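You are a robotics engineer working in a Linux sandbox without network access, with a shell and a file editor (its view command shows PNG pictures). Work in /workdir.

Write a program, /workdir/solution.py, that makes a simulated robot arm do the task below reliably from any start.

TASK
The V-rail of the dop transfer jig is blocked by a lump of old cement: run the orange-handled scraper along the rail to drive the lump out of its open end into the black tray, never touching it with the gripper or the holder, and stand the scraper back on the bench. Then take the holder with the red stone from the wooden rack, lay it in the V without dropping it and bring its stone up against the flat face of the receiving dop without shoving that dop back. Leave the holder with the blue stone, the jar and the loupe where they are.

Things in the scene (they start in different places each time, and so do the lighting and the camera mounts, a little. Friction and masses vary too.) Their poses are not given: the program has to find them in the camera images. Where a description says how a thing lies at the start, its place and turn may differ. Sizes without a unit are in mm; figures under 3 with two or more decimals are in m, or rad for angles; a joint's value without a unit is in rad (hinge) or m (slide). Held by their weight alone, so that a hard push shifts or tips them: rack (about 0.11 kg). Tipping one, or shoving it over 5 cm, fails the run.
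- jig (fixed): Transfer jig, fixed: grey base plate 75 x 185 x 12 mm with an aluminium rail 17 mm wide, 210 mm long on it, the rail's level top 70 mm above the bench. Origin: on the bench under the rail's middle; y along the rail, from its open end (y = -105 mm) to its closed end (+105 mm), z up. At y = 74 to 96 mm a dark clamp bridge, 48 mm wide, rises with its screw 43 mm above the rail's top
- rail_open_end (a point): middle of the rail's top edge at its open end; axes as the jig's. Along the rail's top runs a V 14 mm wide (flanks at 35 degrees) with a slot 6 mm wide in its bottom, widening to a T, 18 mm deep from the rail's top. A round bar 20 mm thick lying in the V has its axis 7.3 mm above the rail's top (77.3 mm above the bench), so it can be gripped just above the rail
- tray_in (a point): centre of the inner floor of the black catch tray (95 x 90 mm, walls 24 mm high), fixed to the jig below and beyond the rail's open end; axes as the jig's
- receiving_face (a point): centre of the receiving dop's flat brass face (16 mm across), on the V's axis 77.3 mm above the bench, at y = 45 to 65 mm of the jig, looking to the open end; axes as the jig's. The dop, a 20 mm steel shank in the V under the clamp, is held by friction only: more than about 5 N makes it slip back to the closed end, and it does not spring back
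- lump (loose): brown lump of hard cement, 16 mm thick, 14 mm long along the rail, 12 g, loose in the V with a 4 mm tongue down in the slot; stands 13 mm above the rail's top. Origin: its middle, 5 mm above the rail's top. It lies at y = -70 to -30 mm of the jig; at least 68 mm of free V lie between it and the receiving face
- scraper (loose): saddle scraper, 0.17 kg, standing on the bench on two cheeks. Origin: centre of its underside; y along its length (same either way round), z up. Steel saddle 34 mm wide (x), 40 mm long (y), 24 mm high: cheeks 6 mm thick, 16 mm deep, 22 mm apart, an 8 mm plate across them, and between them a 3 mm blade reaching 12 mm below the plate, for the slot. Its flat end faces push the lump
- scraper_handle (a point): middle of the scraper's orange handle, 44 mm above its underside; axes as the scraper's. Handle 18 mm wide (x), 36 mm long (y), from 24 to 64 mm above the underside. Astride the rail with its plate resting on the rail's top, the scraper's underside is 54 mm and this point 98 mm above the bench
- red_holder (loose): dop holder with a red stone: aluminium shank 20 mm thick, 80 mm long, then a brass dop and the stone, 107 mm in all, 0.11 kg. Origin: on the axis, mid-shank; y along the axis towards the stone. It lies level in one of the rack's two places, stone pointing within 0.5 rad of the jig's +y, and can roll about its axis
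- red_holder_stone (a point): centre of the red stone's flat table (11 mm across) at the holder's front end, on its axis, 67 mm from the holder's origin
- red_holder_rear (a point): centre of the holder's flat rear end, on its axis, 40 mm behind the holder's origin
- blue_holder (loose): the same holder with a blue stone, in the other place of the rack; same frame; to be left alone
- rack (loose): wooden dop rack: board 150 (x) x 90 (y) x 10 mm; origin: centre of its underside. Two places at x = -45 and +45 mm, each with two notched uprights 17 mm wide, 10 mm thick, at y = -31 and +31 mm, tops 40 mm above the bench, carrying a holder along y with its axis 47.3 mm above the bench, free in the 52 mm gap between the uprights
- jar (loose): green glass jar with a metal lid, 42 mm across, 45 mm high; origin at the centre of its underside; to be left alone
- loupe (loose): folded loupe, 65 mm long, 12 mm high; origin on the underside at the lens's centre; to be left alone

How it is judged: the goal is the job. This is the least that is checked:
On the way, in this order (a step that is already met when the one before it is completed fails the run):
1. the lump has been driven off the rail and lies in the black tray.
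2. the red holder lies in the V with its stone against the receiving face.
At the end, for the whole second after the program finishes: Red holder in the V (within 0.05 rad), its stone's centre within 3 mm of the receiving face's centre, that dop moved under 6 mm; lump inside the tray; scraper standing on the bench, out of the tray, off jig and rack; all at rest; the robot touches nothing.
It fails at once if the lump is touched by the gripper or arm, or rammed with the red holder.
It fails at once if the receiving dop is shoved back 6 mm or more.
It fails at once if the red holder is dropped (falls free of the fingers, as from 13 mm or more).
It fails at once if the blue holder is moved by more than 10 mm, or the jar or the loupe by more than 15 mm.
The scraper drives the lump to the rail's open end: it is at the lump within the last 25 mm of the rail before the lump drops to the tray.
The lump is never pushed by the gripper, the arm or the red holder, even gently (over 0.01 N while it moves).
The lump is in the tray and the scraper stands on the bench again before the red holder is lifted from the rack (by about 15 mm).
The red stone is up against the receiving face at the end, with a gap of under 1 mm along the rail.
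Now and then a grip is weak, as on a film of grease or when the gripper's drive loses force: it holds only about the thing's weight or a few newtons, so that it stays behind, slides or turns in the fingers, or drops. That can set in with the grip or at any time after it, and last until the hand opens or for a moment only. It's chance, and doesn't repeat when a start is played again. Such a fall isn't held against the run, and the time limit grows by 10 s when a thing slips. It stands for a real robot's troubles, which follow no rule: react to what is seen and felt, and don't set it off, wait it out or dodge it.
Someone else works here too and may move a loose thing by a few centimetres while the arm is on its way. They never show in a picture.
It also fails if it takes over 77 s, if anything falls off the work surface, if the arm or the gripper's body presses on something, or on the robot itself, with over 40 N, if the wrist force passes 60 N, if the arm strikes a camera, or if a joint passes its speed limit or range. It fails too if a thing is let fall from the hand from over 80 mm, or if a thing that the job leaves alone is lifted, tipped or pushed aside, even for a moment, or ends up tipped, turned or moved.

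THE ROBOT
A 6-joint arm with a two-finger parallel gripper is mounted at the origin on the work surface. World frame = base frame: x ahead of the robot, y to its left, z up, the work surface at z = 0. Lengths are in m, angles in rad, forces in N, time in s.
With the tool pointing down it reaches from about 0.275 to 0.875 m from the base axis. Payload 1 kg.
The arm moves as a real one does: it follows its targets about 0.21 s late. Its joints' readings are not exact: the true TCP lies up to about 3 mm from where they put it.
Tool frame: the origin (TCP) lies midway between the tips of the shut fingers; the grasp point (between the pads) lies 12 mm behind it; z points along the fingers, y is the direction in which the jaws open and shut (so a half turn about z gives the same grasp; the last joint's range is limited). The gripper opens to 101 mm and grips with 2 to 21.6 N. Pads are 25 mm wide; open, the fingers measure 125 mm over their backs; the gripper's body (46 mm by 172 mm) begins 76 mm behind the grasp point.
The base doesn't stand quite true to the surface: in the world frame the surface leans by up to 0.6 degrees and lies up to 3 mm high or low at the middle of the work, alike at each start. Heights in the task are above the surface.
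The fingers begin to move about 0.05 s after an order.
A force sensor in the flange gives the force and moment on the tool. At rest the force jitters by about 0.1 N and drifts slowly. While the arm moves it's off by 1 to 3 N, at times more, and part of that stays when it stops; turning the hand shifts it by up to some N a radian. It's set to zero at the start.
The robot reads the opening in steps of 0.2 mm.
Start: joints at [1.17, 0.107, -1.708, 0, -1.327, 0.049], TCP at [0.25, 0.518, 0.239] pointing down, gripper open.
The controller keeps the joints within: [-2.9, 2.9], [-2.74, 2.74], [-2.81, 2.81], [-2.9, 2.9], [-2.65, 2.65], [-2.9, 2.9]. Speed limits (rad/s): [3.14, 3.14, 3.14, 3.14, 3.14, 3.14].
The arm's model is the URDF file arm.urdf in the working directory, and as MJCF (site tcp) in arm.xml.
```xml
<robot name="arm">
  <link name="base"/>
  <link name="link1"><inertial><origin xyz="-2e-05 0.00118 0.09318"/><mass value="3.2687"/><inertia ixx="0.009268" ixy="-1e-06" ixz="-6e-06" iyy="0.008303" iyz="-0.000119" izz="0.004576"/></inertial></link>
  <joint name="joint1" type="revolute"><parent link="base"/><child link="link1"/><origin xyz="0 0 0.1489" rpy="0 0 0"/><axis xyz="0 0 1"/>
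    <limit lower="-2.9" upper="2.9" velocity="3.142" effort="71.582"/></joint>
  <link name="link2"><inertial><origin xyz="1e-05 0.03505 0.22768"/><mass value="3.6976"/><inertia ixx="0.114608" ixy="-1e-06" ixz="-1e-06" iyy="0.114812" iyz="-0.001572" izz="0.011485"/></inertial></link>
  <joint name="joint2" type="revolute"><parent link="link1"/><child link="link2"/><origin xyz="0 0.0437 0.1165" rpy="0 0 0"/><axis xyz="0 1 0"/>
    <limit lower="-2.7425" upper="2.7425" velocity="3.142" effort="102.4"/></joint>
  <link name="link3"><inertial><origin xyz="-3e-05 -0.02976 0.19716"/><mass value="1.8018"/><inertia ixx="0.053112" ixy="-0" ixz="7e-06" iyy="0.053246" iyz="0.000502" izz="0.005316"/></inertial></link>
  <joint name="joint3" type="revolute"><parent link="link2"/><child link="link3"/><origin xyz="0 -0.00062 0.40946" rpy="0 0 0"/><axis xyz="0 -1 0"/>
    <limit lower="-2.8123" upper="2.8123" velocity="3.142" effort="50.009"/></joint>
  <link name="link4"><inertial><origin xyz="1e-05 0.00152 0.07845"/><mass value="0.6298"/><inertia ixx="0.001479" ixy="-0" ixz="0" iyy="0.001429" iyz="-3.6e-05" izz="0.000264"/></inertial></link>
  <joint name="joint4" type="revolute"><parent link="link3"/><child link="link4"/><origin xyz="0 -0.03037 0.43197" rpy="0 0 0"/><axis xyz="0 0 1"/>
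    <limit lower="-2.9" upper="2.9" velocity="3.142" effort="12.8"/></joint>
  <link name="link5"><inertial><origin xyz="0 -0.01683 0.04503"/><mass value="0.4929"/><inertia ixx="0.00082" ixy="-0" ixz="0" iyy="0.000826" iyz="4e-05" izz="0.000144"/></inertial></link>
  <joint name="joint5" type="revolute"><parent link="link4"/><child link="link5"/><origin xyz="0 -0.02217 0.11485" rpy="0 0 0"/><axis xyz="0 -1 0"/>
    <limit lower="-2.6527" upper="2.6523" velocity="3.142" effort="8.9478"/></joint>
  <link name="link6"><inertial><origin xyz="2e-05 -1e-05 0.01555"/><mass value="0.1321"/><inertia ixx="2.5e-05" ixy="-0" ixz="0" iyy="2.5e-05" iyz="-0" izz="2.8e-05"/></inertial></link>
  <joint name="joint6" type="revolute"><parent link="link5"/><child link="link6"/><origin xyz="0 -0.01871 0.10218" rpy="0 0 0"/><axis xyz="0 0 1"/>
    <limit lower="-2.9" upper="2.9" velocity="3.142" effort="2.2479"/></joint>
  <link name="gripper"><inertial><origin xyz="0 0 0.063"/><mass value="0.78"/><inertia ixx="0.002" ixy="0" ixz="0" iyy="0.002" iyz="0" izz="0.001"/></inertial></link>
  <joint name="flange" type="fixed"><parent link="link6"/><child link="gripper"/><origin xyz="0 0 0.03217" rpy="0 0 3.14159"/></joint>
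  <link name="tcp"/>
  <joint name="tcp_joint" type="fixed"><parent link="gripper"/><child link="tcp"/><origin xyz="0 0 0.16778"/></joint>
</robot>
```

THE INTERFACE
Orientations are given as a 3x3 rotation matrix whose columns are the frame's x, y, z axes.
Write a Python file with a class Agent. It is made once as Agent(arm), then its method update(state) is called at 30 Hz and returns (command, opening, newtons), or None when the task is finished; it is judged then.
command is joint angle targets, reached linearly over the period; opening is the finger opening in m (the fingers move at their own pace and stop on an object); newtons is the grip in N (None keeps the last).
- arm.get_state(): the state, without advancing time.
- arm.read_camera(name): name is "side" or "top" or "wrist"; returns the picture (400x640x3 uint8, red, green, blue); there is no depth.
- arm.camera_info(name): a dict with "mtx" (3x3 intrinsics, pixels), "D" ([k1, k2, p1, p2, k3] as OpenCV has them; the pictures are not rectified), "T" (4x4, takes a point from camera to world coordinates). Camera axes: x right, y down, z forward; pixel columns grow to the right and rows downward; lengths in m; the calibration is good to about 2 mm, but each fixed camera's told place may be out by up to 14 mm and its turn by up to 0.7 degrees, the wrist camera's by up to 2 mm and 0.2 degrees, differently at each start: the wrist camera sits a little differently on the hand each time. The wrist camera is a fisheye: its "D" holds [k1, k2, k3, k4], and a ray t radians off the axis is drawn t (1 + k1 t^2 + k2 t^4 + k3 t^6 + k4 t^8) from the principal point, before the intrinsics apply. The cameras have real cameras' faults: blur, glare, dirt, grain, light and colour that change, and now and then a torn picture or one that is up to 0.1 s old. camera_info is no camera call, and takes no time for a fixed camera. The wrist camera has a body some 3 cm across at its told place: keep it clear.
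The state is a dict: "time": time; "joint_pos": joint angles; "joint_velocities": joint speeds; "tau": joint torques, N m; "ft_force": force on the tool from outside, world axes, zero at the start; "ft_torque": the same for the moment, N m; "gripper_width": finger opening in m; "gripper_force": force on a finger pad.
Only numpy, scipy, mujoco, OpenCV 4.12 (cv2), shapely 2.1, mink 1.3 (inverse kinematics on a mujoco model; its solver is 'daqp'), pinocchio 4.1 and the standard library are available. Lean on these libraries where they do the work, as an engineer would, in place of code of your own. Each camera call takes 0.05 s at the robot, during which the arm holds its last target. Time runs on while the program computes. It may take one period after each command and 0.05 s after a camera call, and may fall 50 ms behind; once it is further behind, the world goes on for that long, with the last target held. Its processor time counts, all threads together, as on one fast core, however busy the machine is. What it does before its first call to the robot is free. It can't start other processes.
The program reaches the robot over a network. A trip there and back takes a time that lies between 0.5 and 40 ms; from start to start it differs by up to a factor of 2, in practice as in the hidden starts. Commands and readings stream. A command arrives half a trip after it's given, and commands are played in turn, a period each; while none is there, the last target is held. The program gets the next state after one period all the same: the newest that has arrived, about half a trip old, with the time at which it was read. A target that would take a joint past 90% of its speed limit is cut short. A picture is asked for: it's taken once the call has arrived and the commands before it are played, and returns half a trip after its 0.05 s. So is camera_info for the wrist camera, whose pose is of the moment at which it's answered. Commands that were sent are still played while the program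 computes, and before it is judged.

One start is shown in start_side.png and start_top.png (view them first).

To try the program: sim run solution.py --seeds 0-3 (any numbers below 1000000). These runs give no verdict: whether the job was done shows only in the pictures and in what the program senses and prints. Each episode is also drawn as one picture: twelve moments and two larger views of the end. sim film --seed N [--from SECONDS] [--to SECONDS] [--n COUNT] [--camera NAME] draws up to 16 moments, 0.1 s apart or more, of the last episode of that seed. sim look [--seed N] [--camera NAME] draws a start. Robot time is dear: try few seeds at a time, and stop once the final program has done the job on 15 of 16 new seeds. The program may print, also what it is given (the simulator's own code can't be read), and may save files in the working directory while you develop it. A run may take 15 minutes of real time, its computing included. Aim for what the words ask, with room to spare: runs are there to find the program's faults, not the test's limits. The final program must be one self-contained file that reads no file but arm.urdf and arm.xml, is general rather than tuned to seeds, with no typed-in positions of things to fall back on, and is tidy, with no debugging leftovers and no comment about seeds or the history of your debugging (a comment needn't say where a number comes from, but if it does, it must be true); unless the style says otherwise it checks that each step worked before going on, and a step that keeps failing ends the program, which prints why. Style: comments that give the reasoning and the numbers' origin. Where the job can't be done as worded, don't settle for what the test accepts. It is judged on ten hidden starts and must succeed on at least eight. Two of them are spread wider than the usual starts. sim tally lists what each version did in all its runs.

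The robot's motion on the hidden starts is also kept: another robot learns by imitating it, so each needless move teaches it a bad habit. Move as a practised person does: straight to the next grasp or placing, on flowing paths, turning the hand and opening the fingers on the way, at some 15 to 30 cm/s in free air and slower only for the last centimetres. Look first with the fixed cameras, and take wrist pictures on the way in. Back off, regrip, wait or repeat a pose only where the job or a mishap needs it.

View /workdir/start_side.png

View /workdir/start_top.png

```bash
cd /workdir; ls -la; cat arm.xml; sim --help; nproc; python -V
```

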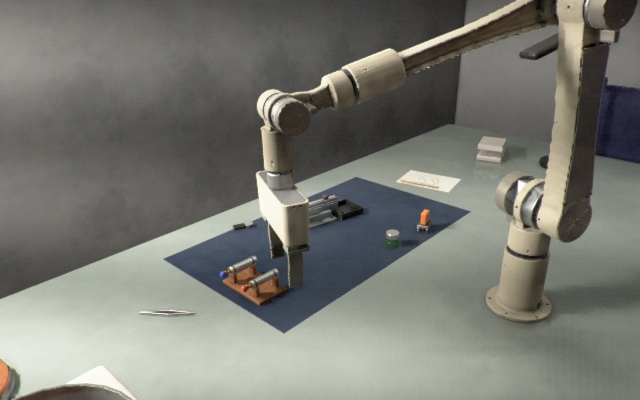

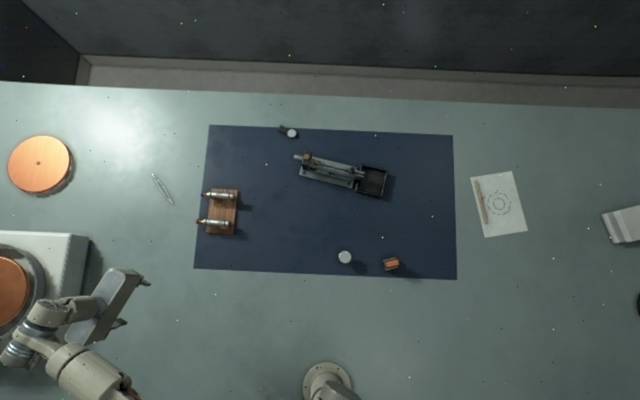

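```text
total 592
drwxr-xr-x  3 agent agent   4096 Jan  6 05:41 .
drwxr-xr-x 23 root  root    4096 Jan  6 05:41 ..
-rw-r--r--  1 agent agent   3043 Jan  1  1970 arm.urdf
-rw-r--r--  1 agent agent   2086 Jan  1  1970 arm.xml
drwxr-xr-x  2 agent agent   4096 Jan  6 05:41 pics
-rw-r--r--  1 agent agent 330557 Jan  1  1970 start_side.png
-rw-r--r--  1 agent agent 251812 Jan  1  1970 start_top.png
<mujoco model="arm">
  <compiler angle="radian" eulerseq="XYZ"/>
  <worldbody>
    <body name="link1" pos="0 0 0.1489" euler="0 0 0">
      <joint name="joint1" axis="0 0 1" range="-2.9 2.9" armature="0.785"/>
      <inertial pos="-2e-05 0.00118 0.09318" mass="3.2687" fullinertia="0.009268 0.008303 0.004576 -1e-06 -6e-06 -0.000119"/>
      <body name="link2" pos="0 0.0437 0.1165" euler="0 0 0">
        <joint name="joint2" axis="0 1 0" range="-2.7425 2.7425" armature="1.31"/>
        <inertial pos="1e-05 0.03505 0.22768" mass="3.6976" fullinertia="0.114608 0.114812 0.011485 -1e-06 -1e-06 -0.001572"/>
        <body name="link3" pos="0 -0.00062 0.40946" euler="0 0 0">
          <joint name="joint3" axis="0 -1 0" range="-2.8123 2.8123" armature="0.429"/>
          <inertial pos="-3e-05 -0.02976 0.19716" mass="1.8018" fullinertia="0.053112 0.053246 0.005316 -0 7e-06 0.000502"/>
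          <body name="link4" pos="0 -0.03037 0.43197" euler="0 0 0">
            <joint name="joint4" axis="0 0 1" range="-2.9 2.9" armature="0.0767"/>
            <inertial pos="1e-05 0.00152 0.07845" mass="0.6298" fullinertia="0.001479 0.001429 0.000264 -0 0 -3.6e-05"/>
            <body name="link5" pos="0 -0.02217 0.11485" euler="0 0 0">
              <joint name="joint5" axis="0 -1 0" range="-2.6527 2.6523" armature="0.0409"/>
              <inertial pos="0 -0.01683 0.04503" mass="0.4929" fullinertia="0.00082 0.000826 0.000144 -0 0 4e-05"/>
              <body name="link6" pos="0 -0.01871 0.10218" euler="0 0 0">
                <joint name="joint6" axis="0 0 1" range="-2.9 2.9" armature="0.00457"/>
                <inertial pos="2e-05 -1e-05 0.01555" mass="0.1321" fullinertia="2.5e-05 2.5e-05 2.8e-05 -0 0 -0"/>
                <body name="gripper" pos="0 0 0.03217" euler="0 0 3.14159">
                  <inertial pos="0 0 0.063" mass="0.78" diaginertia="0.002 0.002 0.001"/>
                  <site name="tcp" pos="0 0 0.16778"/>
                </body>
              </body>
            </body>
          </body>
        </body>
      </body>
    </body>
  </worldbody>
</mujoco>usage: sim [-h] {run,look,film,tally} ...

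positional arguments:
  {run,look,film,tally}

options:
  -h, --help            show this help message and exit
4
Python 3.13.15
```

```bash
cd /workdir; for c in run look film tally; do sim $c --help; done; ls pics; sim tally; python -c "import matplotlib" ; python -c "import PIL; print(PIL.__version__)"; pip list 2>/dev/null
```

```text
usage: sim run [-h] [--seeds SEEDS] [--film] program

positional arguments:
  program

options:
  -h, --help     show this help message and exit
  --seeds SEEDS
  --film
usage: sim look [-h] [--seed SEED] [--camera CAMERA]

options:
  -h, --help       show this help message and exit
  --seed SEED
  --camera CAMERA
usage: sim film [-h] [--seed SEED] [--from START] [--to STOP] [--n N]
                [--camera CAMERA]

options:
  -h, --help       show this help message and exit
  --seed SEED
  --from START
  --to STOP
  --n N
  --camera CAMERA
usage: sim tally [-h] [program]

positional arguments:
  program

options:
  -h, --help  show this help message and exit
no runs yet
12.3.0
Traceback (most recent call last):
  File "<string>", line 1, in <module>
    import matplotlib
ModuleNotFoundError: No module named 'matplotlib'
```

```bash
cd /workdir; for s in 1 2 3 4 5 6; do sim look --seed $s --camera top; done; sim look --seed 1 --camera wrist;  sim look --seed 1 --camera side; sim look --seed 1; ls pics
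```

```text
picture: /workdir/pics/look_1.png
picture: /workdir/pics/look_2.png
picture: /workdir/pics/look_3.png
picture: /workdir/pics/look_4.png
picture: /workdir/pics/look_5.png
picture: /workdir/pics/look_6.png
picture: /workdir/pics/look_7.png
picture: /workdir/pics/look_8.png
picture: /workdir/pics/look_9.png
look_1.png
look_2.png
look_3.png
look_4.png
look_5.png
look_6.png
look_7.png
look_8.png
look_9.png
```

```bash
cd /workdir; python -c "
import cv2,numpy as np
im=[cv2.imread(f'pics/look_{i}.png') for i in range(1,10)]
print([i.shape for i in im])
cv2.imwrite('m.png',np.vstack([np.hstack(im[i:i+2]) for i in (0,2,4,6)]))"
```

View /workdir/m.png

```text
[(400, 640, 3), (400, 640, 3), (400, 640, 3), (400, 640, 3), (400, 640, 3), (400, 640, 3), (400, 640, 3), (400, 640, 3), (400, 640, 3)]
```

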